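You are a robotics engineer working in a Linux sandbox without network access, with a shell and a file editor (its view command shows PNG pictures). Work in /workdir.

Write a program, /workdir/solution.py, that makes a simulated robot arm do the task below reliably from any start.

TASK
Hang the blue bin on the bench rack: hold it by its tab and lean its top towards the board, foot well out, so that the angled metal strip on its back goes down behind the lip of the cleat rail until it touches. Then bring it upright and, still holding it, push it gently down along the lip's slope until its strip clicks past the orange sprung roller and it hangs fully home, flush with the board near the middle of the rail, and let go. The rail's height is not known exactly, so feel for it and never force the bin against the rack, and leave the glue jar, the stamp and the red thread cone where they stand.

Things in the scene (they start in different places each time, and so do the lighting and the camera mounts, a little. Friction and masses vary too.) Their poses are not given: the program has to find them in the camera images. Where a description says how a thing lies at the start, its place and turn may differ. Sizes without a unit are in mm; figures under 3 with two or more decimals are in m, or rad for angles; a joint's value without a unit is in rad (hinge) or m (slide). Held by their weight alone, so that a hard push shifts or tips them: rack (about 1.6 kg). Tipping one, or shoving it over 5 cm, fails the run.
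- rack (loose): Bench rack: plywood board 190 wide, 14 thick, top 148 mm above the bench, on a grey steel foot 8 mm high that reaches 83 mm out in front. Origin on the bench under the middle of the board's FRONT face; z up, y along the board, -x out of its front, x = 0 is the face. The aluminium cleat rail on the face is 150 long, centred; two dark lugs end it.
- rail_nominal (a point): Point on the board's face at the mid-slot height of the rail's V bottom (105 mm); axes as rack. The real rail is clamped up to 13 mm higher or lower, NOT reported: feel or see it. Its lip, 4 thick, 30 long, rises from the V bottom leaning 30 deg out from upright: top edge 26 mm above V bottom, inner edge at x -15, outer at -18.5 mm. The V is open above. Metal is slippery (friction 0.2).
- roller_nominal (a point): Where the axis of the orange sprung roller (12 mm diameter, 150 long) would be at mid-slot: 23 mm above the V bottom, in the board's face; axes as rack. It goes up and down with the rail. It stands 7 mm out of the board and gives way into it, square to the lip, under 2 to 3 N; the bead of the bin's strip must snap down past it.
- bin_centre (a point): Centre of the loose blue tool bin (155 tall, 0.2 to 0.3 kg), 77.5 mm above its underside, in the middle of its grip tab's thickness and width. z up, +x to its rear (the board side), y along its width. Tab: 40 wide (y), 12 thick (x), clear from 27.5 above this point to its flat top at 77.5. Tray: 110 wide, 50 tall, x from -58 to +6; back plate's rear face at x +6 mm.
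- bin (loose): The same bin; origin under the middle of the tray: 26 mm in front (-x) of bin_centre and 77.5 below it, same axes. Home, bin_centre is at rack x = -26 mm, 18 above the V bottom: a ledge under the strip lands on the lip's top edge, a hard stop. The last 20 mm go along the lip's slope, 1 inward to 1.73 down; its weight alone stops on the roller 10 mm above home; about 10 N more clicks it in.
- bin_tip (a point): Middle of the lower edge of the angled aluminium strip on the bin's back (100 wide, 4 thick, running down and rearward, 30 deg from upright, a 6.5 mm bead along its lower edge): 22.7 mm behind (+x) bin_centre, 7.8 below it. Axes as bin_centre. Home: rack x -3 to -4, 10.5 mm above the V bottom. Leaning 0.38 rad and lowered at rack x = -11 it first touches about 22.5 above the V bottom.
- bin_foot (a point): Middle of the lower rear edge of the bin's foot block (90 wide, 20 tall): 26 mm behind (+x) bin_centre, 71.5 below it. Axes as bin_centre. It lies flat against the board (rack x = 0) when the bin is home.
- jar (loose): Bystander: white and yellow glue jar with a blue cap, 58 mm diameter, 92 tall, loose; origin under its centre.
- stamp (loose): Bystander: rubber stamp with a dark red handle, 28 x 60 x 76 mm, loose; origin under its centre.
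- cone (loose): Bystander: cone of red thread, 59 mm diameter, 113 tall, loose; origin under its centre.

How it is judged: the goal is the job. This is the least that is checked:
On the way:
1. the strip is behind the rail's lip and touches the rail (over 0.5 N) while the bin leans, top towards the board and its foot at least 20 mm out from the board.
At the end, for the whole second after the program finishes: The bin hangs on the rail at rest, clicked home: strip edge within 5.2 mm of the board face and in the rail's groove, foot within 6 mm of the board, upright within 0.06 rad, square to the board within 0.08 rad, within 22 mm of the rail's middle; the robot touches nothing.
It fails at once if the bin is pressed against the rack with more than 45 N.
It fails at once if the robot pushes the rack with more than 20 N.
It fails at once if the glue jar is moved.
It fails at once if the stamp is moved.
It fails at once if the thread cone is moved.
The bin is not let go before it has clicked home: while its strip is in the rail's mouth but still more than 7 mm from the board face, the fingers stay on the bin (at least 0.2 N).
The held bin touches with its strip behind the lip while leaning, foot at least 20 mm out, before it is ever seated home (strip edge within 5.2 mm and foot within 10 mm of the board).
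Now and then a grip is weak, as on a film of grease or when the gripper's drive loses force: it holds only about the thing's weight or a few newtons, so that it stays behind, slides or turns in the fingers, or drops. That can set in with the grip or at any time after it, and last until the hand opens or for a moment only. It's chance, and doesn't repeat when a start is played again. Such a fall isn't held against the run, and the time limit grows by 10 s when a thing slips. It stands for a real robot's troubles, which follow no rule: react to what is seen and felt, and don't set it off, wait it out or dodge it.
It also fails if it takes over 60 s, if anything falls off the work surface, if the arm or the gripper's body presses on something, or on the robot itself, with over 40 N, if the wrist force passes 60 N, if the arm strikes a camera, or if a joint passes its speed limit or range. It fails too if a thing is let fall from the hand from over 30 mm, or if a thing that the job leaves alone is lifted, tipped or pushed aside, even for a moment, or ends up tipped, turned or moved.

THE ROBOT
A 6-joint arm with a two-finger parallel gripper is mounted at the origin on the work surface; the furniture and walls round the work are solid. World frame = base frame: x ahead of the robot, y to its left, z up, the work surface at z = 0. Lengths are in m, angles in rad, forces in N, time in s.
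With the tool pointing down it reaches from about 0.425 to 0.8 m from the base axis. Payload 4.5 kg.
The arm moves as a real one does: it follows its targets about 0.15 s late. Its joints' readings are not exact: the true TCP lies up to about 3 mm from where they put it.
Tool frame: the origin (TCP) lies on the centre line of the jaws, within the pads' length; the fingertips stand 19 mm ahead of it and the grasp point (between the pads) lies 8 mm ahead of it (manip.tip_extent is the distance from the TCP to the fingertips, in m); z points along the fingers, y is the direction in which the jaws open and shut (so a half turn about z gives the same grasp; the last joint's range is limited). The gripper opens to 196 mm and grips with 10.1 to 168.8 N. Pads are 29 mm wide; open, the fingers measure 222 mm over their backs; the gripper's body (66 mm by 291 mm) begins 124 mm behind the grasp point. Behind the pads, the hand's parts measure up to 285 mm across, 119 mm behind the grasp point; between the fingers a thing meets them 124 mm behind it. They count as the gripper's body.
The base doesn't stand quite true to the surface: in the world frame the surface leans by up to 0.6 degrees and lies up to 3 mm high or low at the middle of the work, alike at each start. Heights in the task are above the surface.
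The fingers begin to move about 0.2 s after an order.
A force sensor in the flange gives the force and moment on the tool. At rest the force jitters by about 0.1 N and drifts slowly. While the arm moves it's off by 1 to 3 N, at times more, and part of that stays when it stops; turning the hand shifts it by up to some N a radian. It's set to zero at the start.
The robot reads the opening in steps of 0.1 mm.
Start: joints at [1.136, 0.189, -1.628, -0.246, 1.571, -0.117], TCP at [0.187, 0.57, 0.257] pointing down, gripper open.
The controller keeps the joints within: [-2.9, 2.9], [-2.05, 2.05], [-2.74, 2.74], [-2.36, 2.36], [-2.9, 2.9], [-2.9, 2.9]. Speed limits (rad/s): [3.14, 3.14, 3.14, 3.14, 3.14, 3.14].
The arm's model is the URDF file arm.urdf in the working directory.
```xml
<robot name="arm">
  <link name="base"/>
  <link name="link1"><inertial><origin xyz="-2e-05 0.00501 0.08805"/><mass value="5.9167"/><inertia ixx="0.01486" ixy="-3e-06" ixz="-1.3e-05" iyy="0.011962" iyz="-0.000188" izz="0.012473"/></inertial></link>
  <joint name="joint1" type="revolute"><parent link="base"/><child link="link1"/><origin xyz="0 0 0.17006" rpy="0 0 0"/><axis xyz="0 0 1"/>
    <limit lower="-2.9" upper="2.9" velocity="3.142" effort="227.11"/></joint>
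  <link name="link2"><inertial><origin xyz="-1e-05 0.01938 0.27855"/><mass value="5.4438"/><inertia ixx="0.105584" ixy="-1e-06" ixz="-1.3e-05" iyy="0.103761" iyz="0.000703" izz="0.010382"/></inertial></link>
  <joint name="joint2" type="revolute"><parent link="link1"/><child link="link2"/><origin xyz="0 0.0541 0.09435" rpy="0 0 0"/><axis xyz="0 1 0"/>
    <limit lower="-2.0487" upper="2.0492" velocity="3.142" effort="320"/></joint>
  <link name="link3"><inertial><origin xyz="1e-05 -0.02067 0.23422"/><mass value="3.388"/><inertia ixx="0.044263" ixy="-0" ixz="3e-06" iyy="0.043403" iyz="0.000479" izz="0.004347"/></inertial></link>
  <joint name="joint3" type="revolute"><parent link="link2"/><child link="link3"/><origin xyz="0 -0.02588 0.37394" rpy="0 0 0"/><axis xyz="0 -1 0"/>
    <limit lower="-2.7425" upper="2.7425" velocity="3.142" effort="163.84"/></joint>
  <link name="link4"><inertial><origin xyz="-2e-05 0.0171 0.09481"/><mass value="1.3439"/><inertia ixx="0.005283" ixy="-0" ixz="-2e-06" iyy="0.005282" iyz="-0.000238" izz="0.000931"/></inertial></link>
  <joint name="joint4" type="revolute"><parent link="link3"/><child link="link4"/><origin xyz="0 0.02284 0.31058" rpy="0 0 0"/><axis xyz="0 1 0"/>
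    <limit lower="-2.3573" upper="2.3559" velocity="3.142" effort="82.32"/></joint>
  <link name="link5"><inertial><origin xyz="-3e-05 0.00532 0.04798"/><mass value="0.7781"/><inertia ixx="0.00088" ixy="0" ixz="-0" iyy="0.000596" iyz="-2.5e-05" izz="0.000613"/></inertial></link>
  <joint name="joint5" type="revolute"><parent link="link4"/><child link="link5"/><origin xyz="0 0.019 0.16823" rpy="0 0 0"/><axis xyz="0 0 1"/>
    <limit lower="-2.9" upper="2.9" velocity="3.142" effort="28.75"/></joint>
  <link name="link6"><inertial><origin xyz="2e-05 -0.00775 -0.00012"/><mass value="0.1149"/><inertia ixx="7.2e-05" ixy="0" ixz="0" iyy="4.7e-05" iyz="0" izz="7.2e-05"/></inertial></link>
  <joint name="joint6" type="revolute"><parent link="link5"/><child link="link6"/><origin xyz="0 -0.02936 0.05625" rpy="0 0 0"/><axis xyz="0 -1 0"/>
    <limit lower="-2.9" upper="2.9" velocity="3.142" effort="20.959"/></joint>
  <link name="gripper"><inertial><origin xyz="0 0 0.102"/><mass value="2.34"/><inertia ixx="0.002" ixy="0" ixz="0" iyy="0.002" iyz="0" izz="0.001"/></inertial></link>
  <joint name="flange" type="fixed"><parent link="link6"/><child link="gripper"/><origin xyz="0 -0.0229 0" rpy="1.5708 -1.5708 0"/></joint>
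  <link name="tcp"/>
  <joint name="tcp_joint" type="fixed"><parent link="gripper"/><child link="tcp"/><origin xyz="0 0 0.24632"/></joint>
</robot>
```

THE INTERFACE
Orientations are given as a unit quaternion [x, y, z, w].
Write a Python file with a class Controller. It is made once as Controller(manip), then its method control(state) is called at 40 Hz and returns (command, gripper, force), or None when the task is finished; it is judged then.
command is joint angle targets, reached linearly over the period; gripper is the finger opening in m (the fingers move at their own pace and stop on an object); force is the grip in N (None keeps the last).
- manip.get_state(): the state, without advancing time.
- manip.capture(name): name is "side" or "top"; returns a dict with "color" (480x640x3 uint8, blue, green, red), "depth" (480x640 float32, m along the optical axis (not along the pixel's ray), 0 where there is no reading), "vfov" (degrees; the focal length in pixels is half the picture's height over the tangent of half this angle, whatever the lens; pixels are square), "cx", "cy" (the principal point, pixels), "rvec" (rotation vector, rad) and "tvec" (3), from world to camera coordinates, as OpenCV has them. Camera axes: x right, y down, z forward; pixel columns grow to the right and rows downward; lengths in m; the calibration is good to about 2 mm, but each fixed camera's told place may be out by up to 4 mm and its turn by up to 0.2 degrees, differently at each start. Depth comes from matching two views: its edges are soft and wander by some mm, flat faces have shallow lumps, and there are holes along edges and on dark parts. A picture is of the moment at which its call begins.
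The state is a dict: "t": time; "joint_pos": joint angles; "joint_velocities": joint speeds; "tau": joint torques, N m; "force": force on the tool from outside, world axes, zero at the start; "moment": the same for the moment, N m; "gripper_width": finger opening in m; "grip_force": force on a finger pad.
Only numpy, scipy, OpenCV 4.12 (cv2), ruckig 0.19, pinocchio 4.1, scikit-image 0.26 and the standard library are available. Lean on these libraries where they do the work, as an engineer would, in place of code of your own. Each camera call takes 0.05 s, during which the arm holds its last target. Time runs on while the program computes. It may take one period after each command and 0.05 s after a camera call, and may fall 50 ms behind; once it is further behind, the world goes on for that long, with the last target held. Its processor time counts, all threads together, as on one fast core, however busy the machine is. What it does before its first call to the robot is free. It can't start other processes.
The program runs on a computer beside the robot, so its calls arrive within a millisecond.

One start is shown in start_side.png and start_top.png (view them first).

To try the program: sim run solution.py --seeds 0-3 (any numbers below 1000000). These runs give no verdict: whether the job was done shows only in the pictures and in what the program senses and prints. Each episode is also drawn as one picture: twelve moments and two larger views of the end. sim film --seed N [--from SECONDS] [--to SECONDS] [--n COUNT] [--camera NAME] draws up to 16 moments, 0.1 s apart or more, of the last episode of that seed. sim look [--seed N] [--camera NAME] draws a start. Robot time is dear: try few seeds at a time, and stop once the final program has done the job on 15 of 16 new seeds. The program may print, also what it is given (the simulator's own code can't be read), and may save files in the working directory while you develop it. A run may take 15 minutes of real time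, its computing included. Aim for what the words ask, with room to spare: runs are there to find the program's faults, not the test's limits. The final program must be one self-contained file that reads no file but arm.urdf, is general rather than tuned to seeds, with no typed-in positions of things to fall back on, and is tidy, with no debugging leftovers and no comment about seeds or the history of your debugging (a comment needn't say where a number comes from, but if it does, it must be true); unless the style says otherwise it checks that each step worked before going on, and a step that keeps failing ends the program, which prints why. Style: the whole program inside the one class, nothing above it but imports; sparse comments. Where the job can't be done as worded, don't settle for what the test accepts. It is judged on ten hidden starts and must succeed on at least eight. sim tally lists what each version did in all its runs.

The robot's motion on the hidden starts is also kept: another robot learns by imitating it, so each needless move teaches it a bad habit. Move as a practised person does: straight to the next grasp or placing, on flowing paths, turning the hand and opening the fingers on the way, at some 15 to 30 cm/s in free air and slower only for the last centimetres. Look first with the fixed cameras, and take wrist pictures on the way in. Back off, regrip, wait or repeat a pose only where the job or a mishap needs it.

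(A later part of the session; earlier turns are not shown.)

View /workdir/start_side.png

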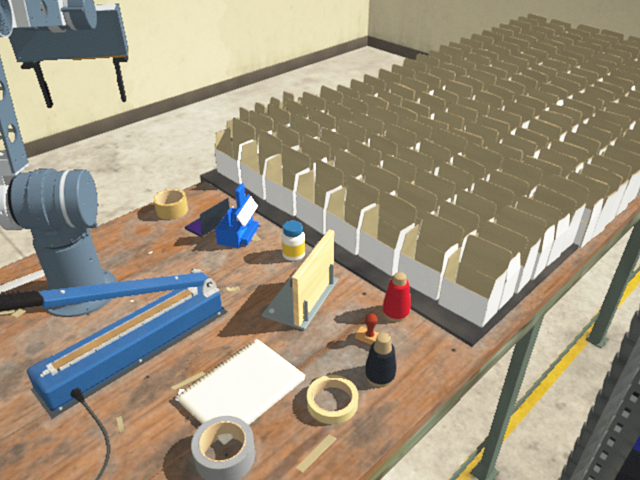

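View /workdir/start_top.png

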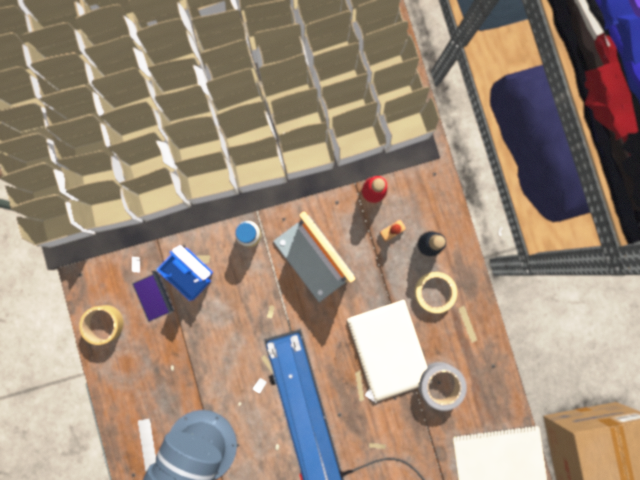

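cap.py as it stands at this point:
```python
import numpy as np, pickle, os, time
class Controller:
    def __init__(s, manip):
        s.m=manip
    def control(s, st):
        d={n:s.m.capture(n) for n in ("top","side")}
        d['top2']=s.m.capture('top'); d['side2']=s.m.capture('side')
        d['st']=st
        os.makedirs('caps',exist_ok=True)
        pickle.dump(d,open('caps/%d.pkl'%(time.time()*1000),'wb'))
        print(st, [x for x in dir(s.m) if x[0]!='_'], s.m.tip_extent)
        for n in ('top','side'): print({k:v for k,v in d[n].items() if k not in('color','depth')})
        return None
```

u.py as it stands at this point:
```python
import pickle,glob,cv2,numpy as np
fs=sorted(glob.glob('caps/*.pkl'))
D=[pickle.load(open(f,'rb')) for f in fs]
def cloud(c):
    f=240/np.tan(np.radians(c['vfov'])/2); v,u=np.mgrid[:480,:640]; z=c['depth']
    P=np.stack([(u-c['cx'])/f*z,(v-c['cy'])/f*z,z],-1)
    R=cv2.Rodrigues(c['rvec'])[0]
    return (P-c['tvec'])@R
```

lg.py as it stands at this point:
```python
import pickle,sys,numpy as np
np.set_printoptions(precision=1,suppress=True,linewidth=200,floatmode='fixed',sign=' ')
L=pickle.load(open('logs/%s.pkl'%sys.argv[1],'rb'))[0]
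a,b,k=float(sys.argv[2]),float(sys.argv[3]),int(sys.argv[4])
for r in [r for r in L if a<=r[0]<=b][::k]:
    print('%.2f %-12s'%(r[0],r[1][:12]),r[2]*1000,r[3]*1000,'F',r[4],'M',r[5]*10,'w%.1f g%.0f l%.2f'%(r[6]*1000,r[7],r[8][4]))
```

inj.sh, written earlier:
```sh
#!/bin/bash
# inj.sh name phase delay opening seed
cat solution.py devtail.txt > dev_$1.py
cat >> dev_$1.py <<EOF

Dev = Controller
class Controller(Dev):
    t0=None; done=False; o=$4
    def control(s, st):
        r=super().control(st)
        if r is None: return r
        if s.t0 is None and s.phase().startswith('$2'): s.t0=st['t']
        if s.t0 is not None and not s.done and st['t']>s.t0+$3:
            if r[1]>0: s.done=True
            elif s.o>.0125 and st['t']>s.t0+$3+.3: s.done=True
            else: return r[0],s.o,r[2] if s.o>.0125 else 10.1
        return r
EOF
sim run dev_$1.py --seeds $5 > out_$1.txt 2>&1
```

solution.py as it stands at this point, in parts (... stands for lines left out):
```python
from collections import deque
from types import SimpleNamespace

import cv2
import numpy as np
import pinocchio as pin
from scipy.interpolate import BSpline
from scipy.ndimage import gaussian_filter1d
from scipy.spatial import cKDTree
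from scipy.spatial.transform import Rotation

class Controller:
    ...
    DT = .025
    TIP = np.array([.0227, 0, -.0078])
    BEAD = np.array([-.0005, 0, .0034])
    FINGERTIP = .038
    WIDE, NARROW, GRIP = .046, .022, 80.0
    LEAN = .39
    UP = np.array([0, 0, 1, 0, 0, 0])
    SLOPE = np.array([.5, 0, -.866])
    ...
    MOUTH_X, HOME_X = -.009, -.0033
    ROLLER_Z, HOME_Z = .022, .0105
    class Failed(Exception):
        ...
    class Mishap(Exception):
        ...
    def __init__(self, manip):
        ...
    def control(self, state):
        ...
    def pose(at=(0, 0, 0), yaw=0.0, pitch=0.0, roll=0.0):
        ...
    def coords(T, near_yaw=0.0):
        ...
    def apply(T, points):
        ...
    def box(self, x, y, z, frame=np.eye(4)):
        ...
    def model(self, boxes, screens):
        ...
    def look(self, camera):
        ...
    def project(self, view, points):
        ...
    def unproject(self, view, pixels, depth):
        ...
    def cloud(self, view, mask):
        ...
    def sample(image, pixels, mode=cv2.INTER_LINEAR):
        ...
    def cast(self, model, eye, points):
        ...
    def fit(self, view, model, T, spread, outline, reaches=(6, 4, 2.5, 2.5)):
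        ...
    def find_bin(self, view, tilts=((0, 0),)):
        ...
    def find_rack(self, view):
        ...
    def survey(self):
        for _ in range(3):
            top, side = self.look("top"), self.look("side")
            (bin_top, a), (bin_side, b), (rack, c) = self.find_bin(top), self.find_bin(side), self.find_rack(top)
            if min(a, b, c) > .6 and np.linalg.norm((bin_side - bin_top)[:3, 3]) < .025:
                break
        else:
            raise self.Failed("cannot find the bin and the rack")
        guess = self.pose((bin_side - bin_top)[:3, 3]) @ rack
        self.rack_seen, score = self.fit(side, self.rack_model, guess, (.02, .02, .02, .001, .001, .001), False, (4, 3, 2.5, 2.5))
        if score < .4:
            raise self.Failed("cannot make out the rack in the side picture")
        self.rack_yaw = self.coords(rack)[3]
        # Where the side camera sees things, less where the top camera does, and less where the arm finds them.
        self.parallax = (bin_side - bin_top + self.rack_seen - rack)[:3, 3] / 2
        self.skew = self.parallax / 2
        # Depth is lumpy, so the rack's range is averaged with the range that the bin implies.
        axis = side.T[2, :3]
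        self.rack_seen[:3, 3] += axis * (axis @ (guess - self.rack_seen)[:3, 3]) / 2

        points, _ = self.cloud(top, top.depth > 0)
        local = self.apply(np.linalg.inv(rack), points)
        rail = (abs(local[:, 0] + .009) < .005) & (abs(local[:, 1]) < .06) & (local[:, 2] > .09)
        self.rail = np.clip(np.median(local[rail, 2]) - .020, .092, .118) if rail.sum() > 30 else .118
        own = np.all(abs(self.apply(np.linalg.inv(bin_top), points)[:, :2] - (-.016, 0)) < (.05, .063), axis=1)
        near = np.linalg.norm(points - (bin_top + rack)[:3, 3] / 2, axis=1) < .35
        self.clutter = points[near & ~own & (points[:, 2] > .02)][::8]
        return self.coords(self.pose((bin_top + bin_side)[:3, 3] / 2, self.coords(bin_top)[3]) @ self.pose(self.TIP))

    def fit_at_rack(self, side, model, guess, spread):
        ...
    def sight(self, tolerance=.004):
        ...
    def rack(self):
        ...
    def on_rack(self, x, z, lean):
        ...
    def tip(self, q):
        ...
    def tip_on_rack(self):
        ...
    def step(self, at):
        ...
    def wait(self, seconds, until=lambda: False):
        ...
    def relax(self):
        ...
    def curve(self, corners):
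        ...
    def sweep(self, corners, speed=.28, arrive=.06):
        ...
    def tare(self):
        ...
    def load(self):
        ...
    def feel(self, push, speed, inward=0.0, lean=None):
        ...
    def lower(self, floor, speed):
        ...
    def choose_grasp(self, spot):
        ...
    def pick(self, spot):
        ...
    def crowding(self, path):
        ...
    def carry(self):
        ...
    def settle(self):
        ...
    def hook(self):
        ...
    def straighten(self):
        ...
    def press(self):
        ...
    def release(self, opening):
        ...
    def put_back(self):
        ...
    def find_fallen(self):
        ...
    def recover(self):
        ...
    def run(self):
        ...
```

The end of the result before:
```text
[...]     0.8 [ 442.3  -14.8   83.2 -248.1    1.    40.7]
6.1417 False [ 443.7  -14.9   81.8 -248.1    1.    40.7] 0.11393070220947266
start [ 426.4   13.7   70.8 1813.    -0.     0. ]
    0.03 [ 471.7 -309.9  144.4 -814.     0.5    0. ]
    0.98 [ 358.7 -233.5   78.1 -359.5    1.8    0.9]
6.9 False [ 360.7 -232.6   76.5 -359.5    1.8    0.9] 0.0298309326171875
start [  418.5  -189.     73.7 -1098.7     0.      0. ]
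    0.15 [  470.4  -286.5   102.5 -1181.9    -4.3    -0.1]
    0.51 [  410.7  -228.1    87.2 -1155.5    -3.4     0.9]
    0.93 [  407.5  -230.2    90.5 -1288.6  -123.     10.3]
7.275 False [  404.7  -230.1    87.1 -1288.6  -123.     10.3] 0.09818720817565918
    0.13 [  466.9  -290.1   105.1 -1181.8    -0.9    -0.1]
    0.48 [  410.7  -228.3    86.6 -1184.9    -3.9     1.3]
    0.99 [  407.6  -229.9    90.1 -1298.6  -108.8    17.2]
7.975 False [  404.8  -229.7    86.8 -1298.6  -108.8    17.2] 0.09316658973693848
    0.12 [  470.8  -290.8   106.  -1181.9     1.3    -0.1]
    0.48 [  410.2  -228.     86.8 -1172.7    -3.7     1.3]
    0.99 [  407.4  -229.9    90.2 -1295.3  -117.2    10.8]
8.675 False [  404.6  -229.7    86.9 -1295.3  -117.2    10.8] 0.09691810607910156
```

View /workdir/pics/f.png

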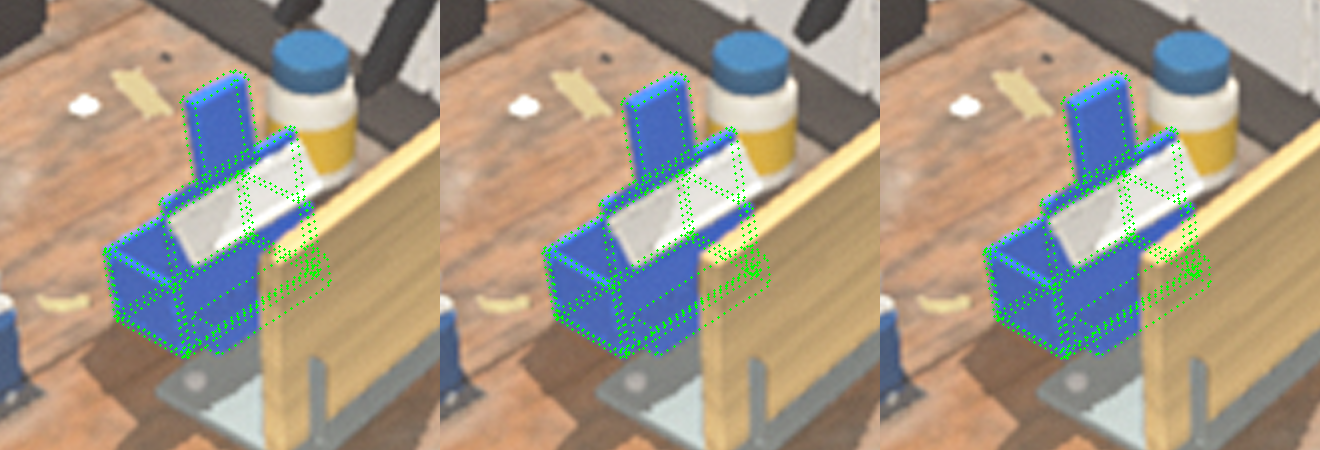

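```bash
cd /workdir; python3 - <<'E'
s=open('solution.py').read()
def between(a,b,new):
    global s
    i=s.index(a); j=s.index(b,i); s=s[:i]+new+s[j:]
between("            (bin_top, a), (bin_side","        self.rack_yaw = self.coords(rack)",'''            (bin_top, a), (rack, b) = self.find_bin(top), self.find_rack(top)
            if min(a, b) < .55:
                continue
            spread = (.02, .02, .02, .002, .002, .002)
            bin_side, a = self.fit(side, self.bin_model, bin_top, spread, True, (8, 6, 4, 2.5, 2.5))
            guess = self.pose((bin_side - bin_top)[:3, 3]) @ rack
            self.rack_seen, b = self.fit(side, self.rack_model, guess, spread, False, (4, 3, 2.5, 2.5))
            if a > .55 and b > .4:
                break
        else:
            raise self.Failed("cannot find the bin and the rack")
''')
open('solution.py','w').write(s)
E
./inj.sh a straighten 0.1 .012 14; ./inj.sh b carry 1.2 .014 11; cat out_[ab].txt; sed -i '/print/d' cap.py; sim run cap.py --seeds 100-123 | tail -1
cat > t6.py <<'E'
from u import D
import numpy as np, types
from solution import Controller
np.set_printoptions(precision=1,suppress=True,linewidth=200,sign=' ',floatmode='fixed')
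for d in D:
    p=Controller(types.SimpleNamespace(capture=lambda n:d[n])); sc=[]; f=p.fit
    def g(*a):
        r=f(*a); sc.append(round(r[1]*100)); return r
    p.fit=g; s=p.survey(); p.q=d['st']['joint_pos'].copy(); p.manip.tip_extent=.019; s=p.choose_grasp(s)
    print(s[:3]*1000,round(np.degrees(s[3])),p.rack_seen[:3,3]*1000,round(np.degrees(p.rack_yaw)),p.parallax*1000,round(p.rail*1000),sc,p.apply(np.linalg.inv(p.rack()),s[:3])*1000)
E
python3 t6.py
```

```text
seed 14: ran (15.15 s, 0.07 s of it while the program computed)
  peaks (forces smoothed over 0.04 s; joint_speed as a share of its limit): {'wrist_N': 13.67, 'joint_speed': 0.43}
  printed:
    logs/bc9030.pkl
      see 6.7 [93] slip [-4.3 -1.   0.3] kin [-20.1   0.3 165.3] seen [-22.6  -4.  165.2] z-rail 54.5 roll 0.000
      see 9.8 [77, 78, 78, 77, 72, 69] slip [0. 0. 0.] kin [-10.6   0.2 129.7] seen [ -9.5   0.3 131.2] z-rail 20.4 roll 0.000
      see 12.8 [96] slip [0. 0. 0.] kin [  0.1  -0.1 117.7] seen [ -3.2   1.  119.6] z-rail 8.8 roll -0.000
    0.0 pick, 4.5 carry, 6.7 hook, 9.8 straighten, 11.2 press, 12.8 release, 13.8  | min grip 2.2329771146178246
seed 14 drawn, picture: /workdir/pics/film_25_14.png
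1 run
seed 11: ran (21.13 s, 0.18 s of it while the program computed)
  peaks (forces smoothed over 0.04 s; joint_speed as a share of its limit): {'wrist_N': 16.45, 'joint_speed': 0.67}
  printed:
    logs/a81834.pkl
    Mishap: the bin has turned in the fingers
    Mishap: the tab slid out of the fingers
    Mishap: the tab slid out of the fingers
      see 12.8 [93] slip [ 1.4 -1.3  0.2] kin [-20.8  -0.5 165.3] seen [-24.    0.9 165.2] z-rail 69.5 roll 0.000
      see 15.9 [96] slip [-0.  0.  0.] kin [-10.9   0.  117.3] seen [ -9.3  -0.6 118. ] z-rail 22.3 roll 0.000
      see 18.8 [99] slip [-0.  0.  0.] kin [ -3.6  -0.  105.7] seen [ -3.3  -0.8 107. ] z-rail 11.3 roll -0.000
    0.0 pick, 4.9 carry, 6.6 recover, 7.2 pick, 9.1 carry, 9.6 recover, 10.1 pick, 11.5 carry, 12.8 hook, 15.9 straighten, 17.3 press, 18.8 release, 19.8  | min grip 0.0
seed 11 drawn, picture: /workdir/pics/film_26_11.png
1 run
24 run
[ 482.1 -106.8   72.8] -9 [ 470.1 -402.8    0.3] -49 [ 0.4 -1.5 -4.0] 94 [93, 93, 98, 97, 75] [-214.1  203.7   70.6]
[ 446.8 -105.4   72.4] 114 [ 493.3 -418.2    4.6] -66 [-3.6 -0.0  8.9] 106 [93, 93, 86, 92, 76] [-304.9   84.8   72.2]
[458.9 -79.8  73.7] 18 [ 491.6 -366.3   -1.4] -68 [-4.8 -0.2 -5.1] 114 [98, 98, 100, 97, 63] [-279.1   73.3   72.5]
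[452.3 -58.6  70.9] 56 [ 474.9 -331.7   -1.7] -36 [ 4.3 -8.0 -1.0] 100 [86, 88, 97, 99, 89] [-175.2  205.2   72.1]
[ 500.3 -132.6   72.0] -10 [ 466.7 -404.0    2.4] -61 [-1.4 -0.7  4.2] 114 [98, 100, 99, 91, 82] [-221.1  160.1   71.7]
[458.8 -34.2  72.1] 26 [ 472.3 -385.7   -1.9] -66 [ 3.1 -3.4 -1.6] 106 [94, 94, 97, 96, 86] [-324.9  130.5   73.2]
[476.6 -51.7  74.8] -28 [ 492.8 -387.8    2.2] -56 [ 1.8  1.4 -1.5] 118 [88, 87, 100, 98, 75] [-286.9  177.0   71.8]
[459.9 -83.5  72.1] 4 [ 452.6 -336.5    0.4] -53 [-4.0 -0.1  0.9] 116 [93, 93, 98, 93, 82] [-197.9  157.5   72.2]
[501.6 -68.8  67.0] 15 [ 460.0 -382.4   -4.8] -58 [-4.9 -8.4 -2.8] 107 [97, 96, 93, 95, 73] [-243.2  195.1   70.4]
[492.2 -48.7  68.5] 23 [ 483.0 -353.5   -4.5] -67 [-0.3  4.6 -2.3] 118 [99, 99, 98, 79, 75] [-279.8  126.9   71.8]
[424.6 -43.0  69.5] 101 [ 492.0 -356.6   -0.1] -49 [-0.9 -3.0  3.8] 99 [83, 85, 97, 96, 81] [-278.7  155.9   71.4]
Traceback (most recent call last):
  File "/workdir/t6.py", line 9, in <module>
    p.fit=g; s=p.survey(); p.q=d['st']['joint_pos'].copy(); p.manip.tip_extent=.019; s=p.choose_grasp(s)
               ~~~~~~~~^^
  File "/workdir/solution.py", line 273, in survey
    raise self.Failed("cannot find the bin and the rack")
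solution.Controller.Failed: cannot find the bin and the rack
```

```bash
cd /workdir; python3 - <<'E'
s=open('t6.py').read()
s=s.replace("for d in D:","import cv2\nfor i,d in enumerate(D):").replace("p.fit=g; s=p.survey(); ","p.fit=g\n    try: s=p.survey()\n    except p.Failed:\n        print('FAIL',i,sc); cv2.imwrite('pics/bad%d.png'%i,cv2.resize(np.hstack([d['top']['color'][170:350,150:430],d['side']['color'][170:350,170:450]]),None,fx=3,fy=3)); continue\n    ")
open('t6.py','w').write(s)
E
python3 t6.py | tail -21; ls pics/bad*; python3 lg.py bc9030 9.8 13.2 4; sim film --seed 11 --from 7 --to 12.8 --n 16; python3 lg.py a81834 8.6 10 2
```

View /workdir/pics/bad11.png

```text
FAIL 11 [94, 94, 94, 94, 94, 94]
[ 440.1 -128.2   70.0] -69 [ 410.1 -308.8   -3.4] -65 [ 2.8  2.8 -3.4] 104 [98, 98, 84, 86, 66] [-150.8  106.6   71.7]
[ 462.9    6.0   72.3] 35 [ 484.3 -431.4   -3.9] -44 [ -1.6 -11.4  -4.1] 100 [98, 97, 98, 88, 81] [-316.1  294.8   74.1]
[ 391.5 -177.2   68.4] -111 [ 461.6 -370.2   -3.0] -53 [ 2.2  1.5 -0.8] 118 [89, 88, 100, 94, 86] [-196.1   62.0   71.0]
[ 441.1   18.6   69.2] 101 [ 479.7 -288.5    1.5] -44 [-5.4  0.4  4.5] 106 [68, 67, 84, 76, 80] [-241.9  193.9   69.9]
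[450.7 -37.4  73.7] 53 [ 469.2 -331.1    6.1] -57 [ 2.4  0.9  8.1] 100 [87, 88, 98, 96, 76] [-255.4  147.0   71.6]
[ 455.2 -126.7   68.1] -77 [ 495.1 -395.5   -1.4] -57 [ 4.8  8.5  3.1] 107 [99, 99, 100, 95, 75] [-250.0  115.9   71.1]
[455.6 -77.9  71.0] 45 [ 519.1 -379.1   -2.2] -52 [ 8.3 -0.7 -3.9] 98 [91, 90, 99, 98, 85] [-272.6  140.4   71.3]
[437.5 -67.9  73.9] 113 [ 492.6 -444.8    4.7] -46 [ 2.6 -2.1  6.5] 109 [79, 77, 99, 96, 85] [-308.5  221.3   72.4]
[461.0 -39.8  71.4] -49 [ 459.4 -339.8   -0.6] -52 [ 0.9 -7.6  0.6] 103 [98, 97, 99, 91, 87] [-232.3  183.8   72.4]
[431.2 -73.0  73.7] -105 [ 488.9 -408.5    1.8] -48 [-8.4 -3.6  1.5] 105 [91, 92, 99, 96, 87] [-288.9  178.1   72.7]
[462.6 -90.6  72.2] -6 [ 516.1 -376.0    0.5] -41 [ 4.0 -2.6  0.4] 94 [95, 95, 99, 98, 81] [-224.4  181.8   71.8]
[ 458.4 -103.9   71.3] 51 [ 475.2 -357.3    2.2] -45 [ 5.5  3.3  3.9] 108 [92, 93, 100, 90, 84] [-188.9  172.0   71.0]
[466.0 -70.8  75.3] -61 [ 480.5 -363.7    0.8] -36 [ 1.2 -2.1 -3.3] 105 [98, 98, 98, 85, 91] [-184.0  227.0   72.9]
[ 481.2   11.8   77.5] 42 [ 425.3 -230.1    5.0] -45 [-1.7 -1.1 -1.9] 106 [88, 89, 98, 88, 86] [-131.9  209.5   71.6]
[474.2  -8.7  73.8] -5 [ 493.7 -367.2   -1.2] -56 [ 5.2 -1.3 -3.1] 107 [86, 86, 98, 95, 74] [-307.5  183.6   73.4]
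[453.7 -45.1  71.2] -73 [ 501.1 -393.0   -0.4] -50 [ 7.9 -4.9  1.7] 110 [96, 96, 100, 87, 90] [-294.0  186.5   72.4]
[ 419.6   28.4   69.2] 90 [ 488.6 -322.4    0.1] -46 [-6.7  1.2  4.6] 108 [59, 59, 98, 89, 84] [-303.9  190.7   71.3]
[453.2 -58.6  74.2] -63 [ 459.5 -390.7    5.0] -49 [ 5.9  7.9  0.4] 106 [94, 94, 77, 87, 90] [-255.5  218.4   69.4]
[441.2 -66.2  72.0] -86 [ 473.9 -377.1    2.2] -62 [ 6.2 -6.7  3.3] 114 [93, 93, 100, 89, 84] [-284.6  120.1   71.4]
[ 441.2 -123.3   73.7] -63 [ 491.9 -335.1    2.9] -62 [ 1.9 -7.8  2.4] 95 [98, 98, 98, 85, 74] [-207.0   53.2   72.0]
pics/bad11.png
9.80 straighten/f [-11.2  -0.0 129.2] [-10.6   0.2 129.7] F [ 0.0 -0.2  2.4] M [ -1.2 -13.2  -1.3] w11.7 g80 l0.39
9.95 straighten/f [-11.1  -0.0 129.2] [-10.7   0.2 129.6] F [ 0.6 -0.5  2.5] M [ -0.8 -13.3  -1.0] w12.1 g10 l0.38
10.05 straighten/f [-11.0  -0.0 129.3] [-10.8   0.1 129.5] F [ 1.3  0.7  3.3] M [  0.1 -14.0  -1.6] w12.1 g10 l0.37
10.15 straighten/f [-10.7  -0.0 129.3] [-10.7   0.1 129.4] F [ 2.0 -0.0  3.2] M [  0.5 -14.7  -1.4] w12.1 g10 l0.35
10.25 straighten/f [-10.5  -0.0 129.3] [-10.8   0.1 129.2] F [ 1.1  0.5  2.6] M [  0.7 -13.1  -1.4] w12.2 g7 l0.31
10.35 straighten/f [-10.2  -0.0 129.3] [-10.6   0.1 129.2] F [ 1.5 -0.3  0.8] M [  0.7 -14.1  -1.1] w12.2 g7 l0.28
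10.45 straighten/f [ -9.9  -0.0 129.3] [-10.3   0.1 129.1] F [ 1.1  0.5  0.4] M [  0.5 -13.5  -1.2] w12.2 g7 l0.23
10.55 straighten/f [ -9.6  -0.0 129.3] [-10.1   0.1 129.1] F [ 1.2  0.3  1.1] M [  0.6 -11.9  -1.1] w12.2 g7 l0.19
10.65 straighten/f [ -9.4  -0.0 129.3] [ -9.7   0.1 129.1] F [ 0.7  0.7  0.6] M [  0.3 -10.5  -1.2] w12.2 g7 l0.15
10.75 straighten/f [ -9.1  -0.0 129.3] [ -9.5   0.1 129.0] F [ 0.5  0.5  0.4] M [ 0.3 -9.4 -1.3] w12.2 g7 l0.10
10.85 straighten/f [ -8.9  -0.0 129.3] [ -9.3   0.1 129.0] F [ 1.7  1.0  0.2] M [ 0.2 -9.2 -1.2] w12.2 g7 l0.07
10.95 straighten/f [ -8.6  -0.0 129.3] [ -9.1   0.0 129.0] F [ 1.6  0.7 -0.4] M [ -0.1 -10.1  -1.2] w12.2 g7 l0.04
11.05 straighten/f [ -8.3  -0.0 129.2] [ -8.9   0.0 129.0] F [ 1.2  0.5 -0.6] M [ -0.0 -10.0  -0.9] w12.2 g7 l0.02
11.15 straighten/f [ -8.0  -0.0 129.2] [ -8.7   0.1 129.0] F [ 1.4 -0.7 -0.7] M [ 0.2 -9.4 -0.8] w12.2 g7 l0.00
11.25 press/feel   [ -7.6  -0.0 128.9] [ -8.5   0.1 128.9] F [ 2.2 -0.0 -0.6] M [ 0.3 -8.1 -1.1] w12.2 g7 l0.00
11.35 press/feel   [ -6.9  -0.0 128.0] [ -8.2   0.1 128.9] F [ 0.8  0.6  0.0] M [ 1.0 -3.9 -1.1] w12.2 g6 l0.00
11.45 press/feel   [ -6.4  -0.0 127.1] [ -7.6   0.1 128.7] F [-0.9  0.5 -0.1] M [ 0.4  1.7 -0.9] w12.2 g4 l0.00
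11.55 press/feel   [ -6.0  -0.0 126.2] [ -7.1  -0.0 128.0] F [-1.5 -0.3 -0.3] M [ 0.0  3.5 -0.7] w12.1 g3 l0.00
11.65 press/feel   [ -5.5  -0.0 125.3] [ -6.5  -0.0 127.0] F [-1.2  0.5 -0.9] M [ 0.0  2.5 -0.9] w12.1 g3 l0.00
11.75 press/feel   [ -5.0  -0.0 124.4] [ -5.9  -0.1 126.1] F [-0.9  0.0 -1.0] M [ 0.2  1.4 -0.8] w12.1 g3 l0.00
11.85 press/feel   [ -4.5  -0.0 123.5] [ -5.3  -0.1 125.1] F [-0.5  0.3 -1.6] M [ 0.2  0.4 -0.7] w12.1 g3 l0.00
11.95 press/feel   [ -4.0  -0.0 122.6] [ -4.8  -0.1 124.1] F [-0.7  0.4 -1.4] M [ 0.4 -0.5 -0.6] w12.1 g3 l0.00
12.05 press/feel   [ -3.4  -0.0 121.7] [ -4.3  -0.2 123.2] F [-0.5  0.5 -1.5] M [ 0.6 -1.3 -0.5] w12.1 g3 l0.00
12.15 press/feel   [ -2.8  -0.0 120.8] [ -3.8  -0.2 122.2] F [-0.4  0.4 -1.5] M [ 0.6 -2.0 -0.4] w12.1 g2 l0.00
12.25 press/feel   [ -2.2  -0.0 119.9] [ -3.2  -0.3 121.3] F [-0.1  0.4 -2.4] M [ 0.8 -2.5 -0.4] w12.1 g2 l0.00
12.35 press/feel   [ -1.6  -0.0 119.0] [ -2.7  -0.3 120.3] F [ 0.2  0.1 -2.3] M [ 0.1 -2.5 -0.3] w12.1 g2 l0.00
12.45 press/feel   [ -1.1  -0.0 118.1] [ -2.1  -0.2 119.3] F [ 0.5  0.1 -2.5] M [-0.1 -3.0 -0.4] w12.1 g3 l0.00
12.55 press/feel   [ -1.0  -0.0 117.2] [ -1.6  -0.1 118.4] F [ 0.8  0.8 -3.8] M [-0.3 -3.0 -0.6] w12.1 g2 l0.00
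12.65 press/feel   [ -0.9  -0.0 116.3] [ -1.0  -0.1 117.8] F [-1.6  0.8  1.8] M [ 0.9  4.1 -0.8] w12.1 g3 l0.00
12.75 press/feel   [ -1.2  -0.0 115.4] [ -0.3  -0.0 117.7] F [-5.6  1.2  8.6] M [ 1.1 14.5 -1.2] w12.1 g5 l0.00
12.90 release/wait [ -0.5  -0.0 118.6] [  0.1  -0.1 117.6] F [-7.4  0.9 10.2] M [ 1.0 18.5 -1.4] w12.2 g7 l-0.00
13.00 release/wait [ -0.5  -0.0 118.6] [ -0.2  -0.0 117.6] F [-2.3  0.1  4.2] M [-0.7  3.9 -1.2] w12.2 g5 l-0.00
13.10 release/wait [ -0.5  -0.0 118.6] [ -0.6   0.0 117.6] F [-1.3  0.6  0.1] M [ 0.0 -0.0 -0.2] w13.7 g0 l-0.00
13.20 release/swee [ -0.5  -0.0 119.2] [ -0.9   0.0 117.4] F [-1.0  0.6 -0.1] M [-0.0 -0.2 -0.2] w20.9 g0 l-0.00
picture: /workdir/pics/part_2_11.png
8.60 pick/sweep   [-71.7 -13.8  79.4] [-71.6 -13.7  85.8] F [-1.6 -1.2 -0.9] M [ 0.1  3.3  0.2] w46.0 g0 l-0.12
8.65 pick/wait    [-71.7 -13.8  79.3] [-71.7 -13.8  82.9] F [-2.1 -0.9 -0.7] M [ 0.2  3.3  0.3] w46.0 g0 l-0.12
8.70 pick/wait    [-71.7 -13.8  79.3] [-71.6 -13.8  81.3] F [-2.1 -1.1 -0.2] M [ 0.2  3.3  0.3] w46.0 g0 l-0.12
8.75 pick/wait    [-71.7 -13.8  79.3] [-71.5 -13.8  80.5] F [-2.1 -1.7 -0.1] M [ 0.3  3.1  0.2] w46.0 g0 l-0.12
8.80 pick/wait    [-71.7 -13.8  79.3] [-71.5 -13.7  80.1] F [-2.2 -1.3  0.5] M [ 0.4  3.0  0.3] w46.0 g0 l-0.12
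8.85 pick/wait    [-71.7 -13.8  79.3] [-71.5 -13.7  80.0] F [-1.9 -1.5  0.6] M [ 0.3  3.0  0.2] w46.0 g0 l-0.12
8.90 pick/wait    [-71.7 -13.8  79.3] [-71.5 -13.7  79.8] F [-1.9 -1.2  0.4] M [ 0.3  2.9  0.2] w41.2 g0 l-0.12
8.95 pick/wait    [-71.7 -13.8  79.3] [-71.5 -13.6  79.8] F [-1.8 -1.3  0.7] M [ 0.3  3.0  0.2] w32.2 g0 l-0.12
9.00 pick/wait    [-71.7 -13.8  79.3] [-71.5 -13.7  79.7] F [-1.7 -1.2  0.5] M [ 0.2  2.9  0.2] w21.9 g0 l-0.12
9.05 carry/sweep  [-71.7 -13.8  79.4] [-71.5 -13.6  79.7] F [-1.4 -2.0  1.2] M [ 0.1  4.1  2.6] w11.7 g76 l-0.12
9.10 carry/sweep  [-71.7 -13.8  79.8] [-71.6 -13.7  79.6] F [-1.7 -1.3  1.6] M [ 1.1  3.5  0.4] w11.7 g80 l-0.12
9.15 carry/sweep  [-71.7 -13.8  81.5] [-71.6 -13.6  79.6] F [-1.8 -1.4  1.4] M [ 0.8  3.7  0.3] w11.7 g80 l-0.12
9.20 carry/sweep  [-71.7 -13.8  84.8] [-71.7 -13.7  79.6] F [-1.2 -1.0  2.4] M [ 1.5  2.2  0.3] w11.7 g80 l-0.12
9.25 carry/sweep  [-71.7 -13.8  89.9] [-72.1 -14.0  79.6] F [-1.6 -1.2 -2.2] M [ 1.1  3.1  0.4] w11.8 g45 l-0.12
9.30 carry/sweep  [-71.7 -13.8  96.7] [-72.8 -14.4  80.6] F [-1.9 -1.5 -2.6] M [-0.3  3.6  0.2] w11.9 g9 l-0.12
9.35 carry/sweep  [-71.7 -13.8 105.3] [-72.9 -14.5  83.7] F [-2.7 -0.9 -2.3] M [ 0.3  5.4  0.2] w11.9 g6 l-0.12
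9.40 carry/sweep  [-71.7 -13.8 115.5] [-72.8 -14.4  88.5] F [-2.9 -1.0 -2.5] M [ 0.6  5.8  0.4] w12.1 g6 l-0.12
9.45 carry/sweep  [-71.7 -13.6 126.7] [-72.7 -14.4  94.9] F [-2.7 -0.8 -2.3] M [ 0.5  5.8  0.4] w12.1 g6 l-0.12
9.50 carry/sweep  [-71.6 -12.8 137.2] [-72.6 -14.3 102.9] F [-2.3 -0.9 -3.1] M [ 0.2  5.6  0.3] w11.9 g6 l-0.10
9.55 carry/sweep  [-71.4 -11.4 146.0] [-72.3 -14.1 112.4] F [-3.3 -1.3 -1.8] M [ 0.2  5.6  0.0] w11.9 g6 l-0.06
9.60 carry/sweep  [-71.2  -9.5 153.5] [-72.0 -13.4 122.4] F [-5.3 -1.4 -0.4] M [-0.2  5.4  0.2] w7.2 g0 l-0.01
9.65 recover/wait [-71.2  -9.5 153.5] [-71.6 -12.2 132.1] F [-4.9 -0.7  0.6] M [-0.1  4.9  0.2] w2.5 g0 l-0.01
9.70 recover/wait [-71.2  -9.5 153.5] [-71.0 -10.8 141.0] F [ 0.7 -0.8  2.6] M [ 0.6 -0.5  0.2] w0.9 g0 l-0.01
9.75 recover/wait [-71.2  -9.5 153.5] [-70.2  -9.7 147.9] F [-0.3 -1.0  3.7] M [ 0.5 -1.8  0.3] w0.4 g0 l-0.01
9.80 recover/wait [-71.2  -9.5 153.5] [-70.0  -9.3 151.6] F [ 0.2 -1.5  2.5] M [ 0.2 -1.2  0.2] w0.4 g0 l-0.01
9.85 recover/wait [-71.2  -9.5 153.5] [-70.3  -9.4 153.0] F [-1.0 -1.7  1.7] M [-0.0 -0.3  0.3] w2.1 g0 l-0.01
9.90 recover/wait [-71.2  -9.5 153.5] [-70.8  -9.5 153.3] F [-1.4 -2.3  0.9] M [-0.1  0.1  0.2] w9.5 g0 l-0.01
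9.95 recover/wait [-71.2  -9.5 153.5] [-71.2  -9.5 153.3] F [-1.6 -2.3  0.5] M [ 0.0  0.3  0.3] w19.3 g0 l-0.01
10.00 recover/wait [-71.2  -9.5 153.5] [-71.4  -9.6 153.2] F [-2.1 -1.9 -0.1] M [-0.1  0.2  0.3] w29.9 g0 l-0.01
```

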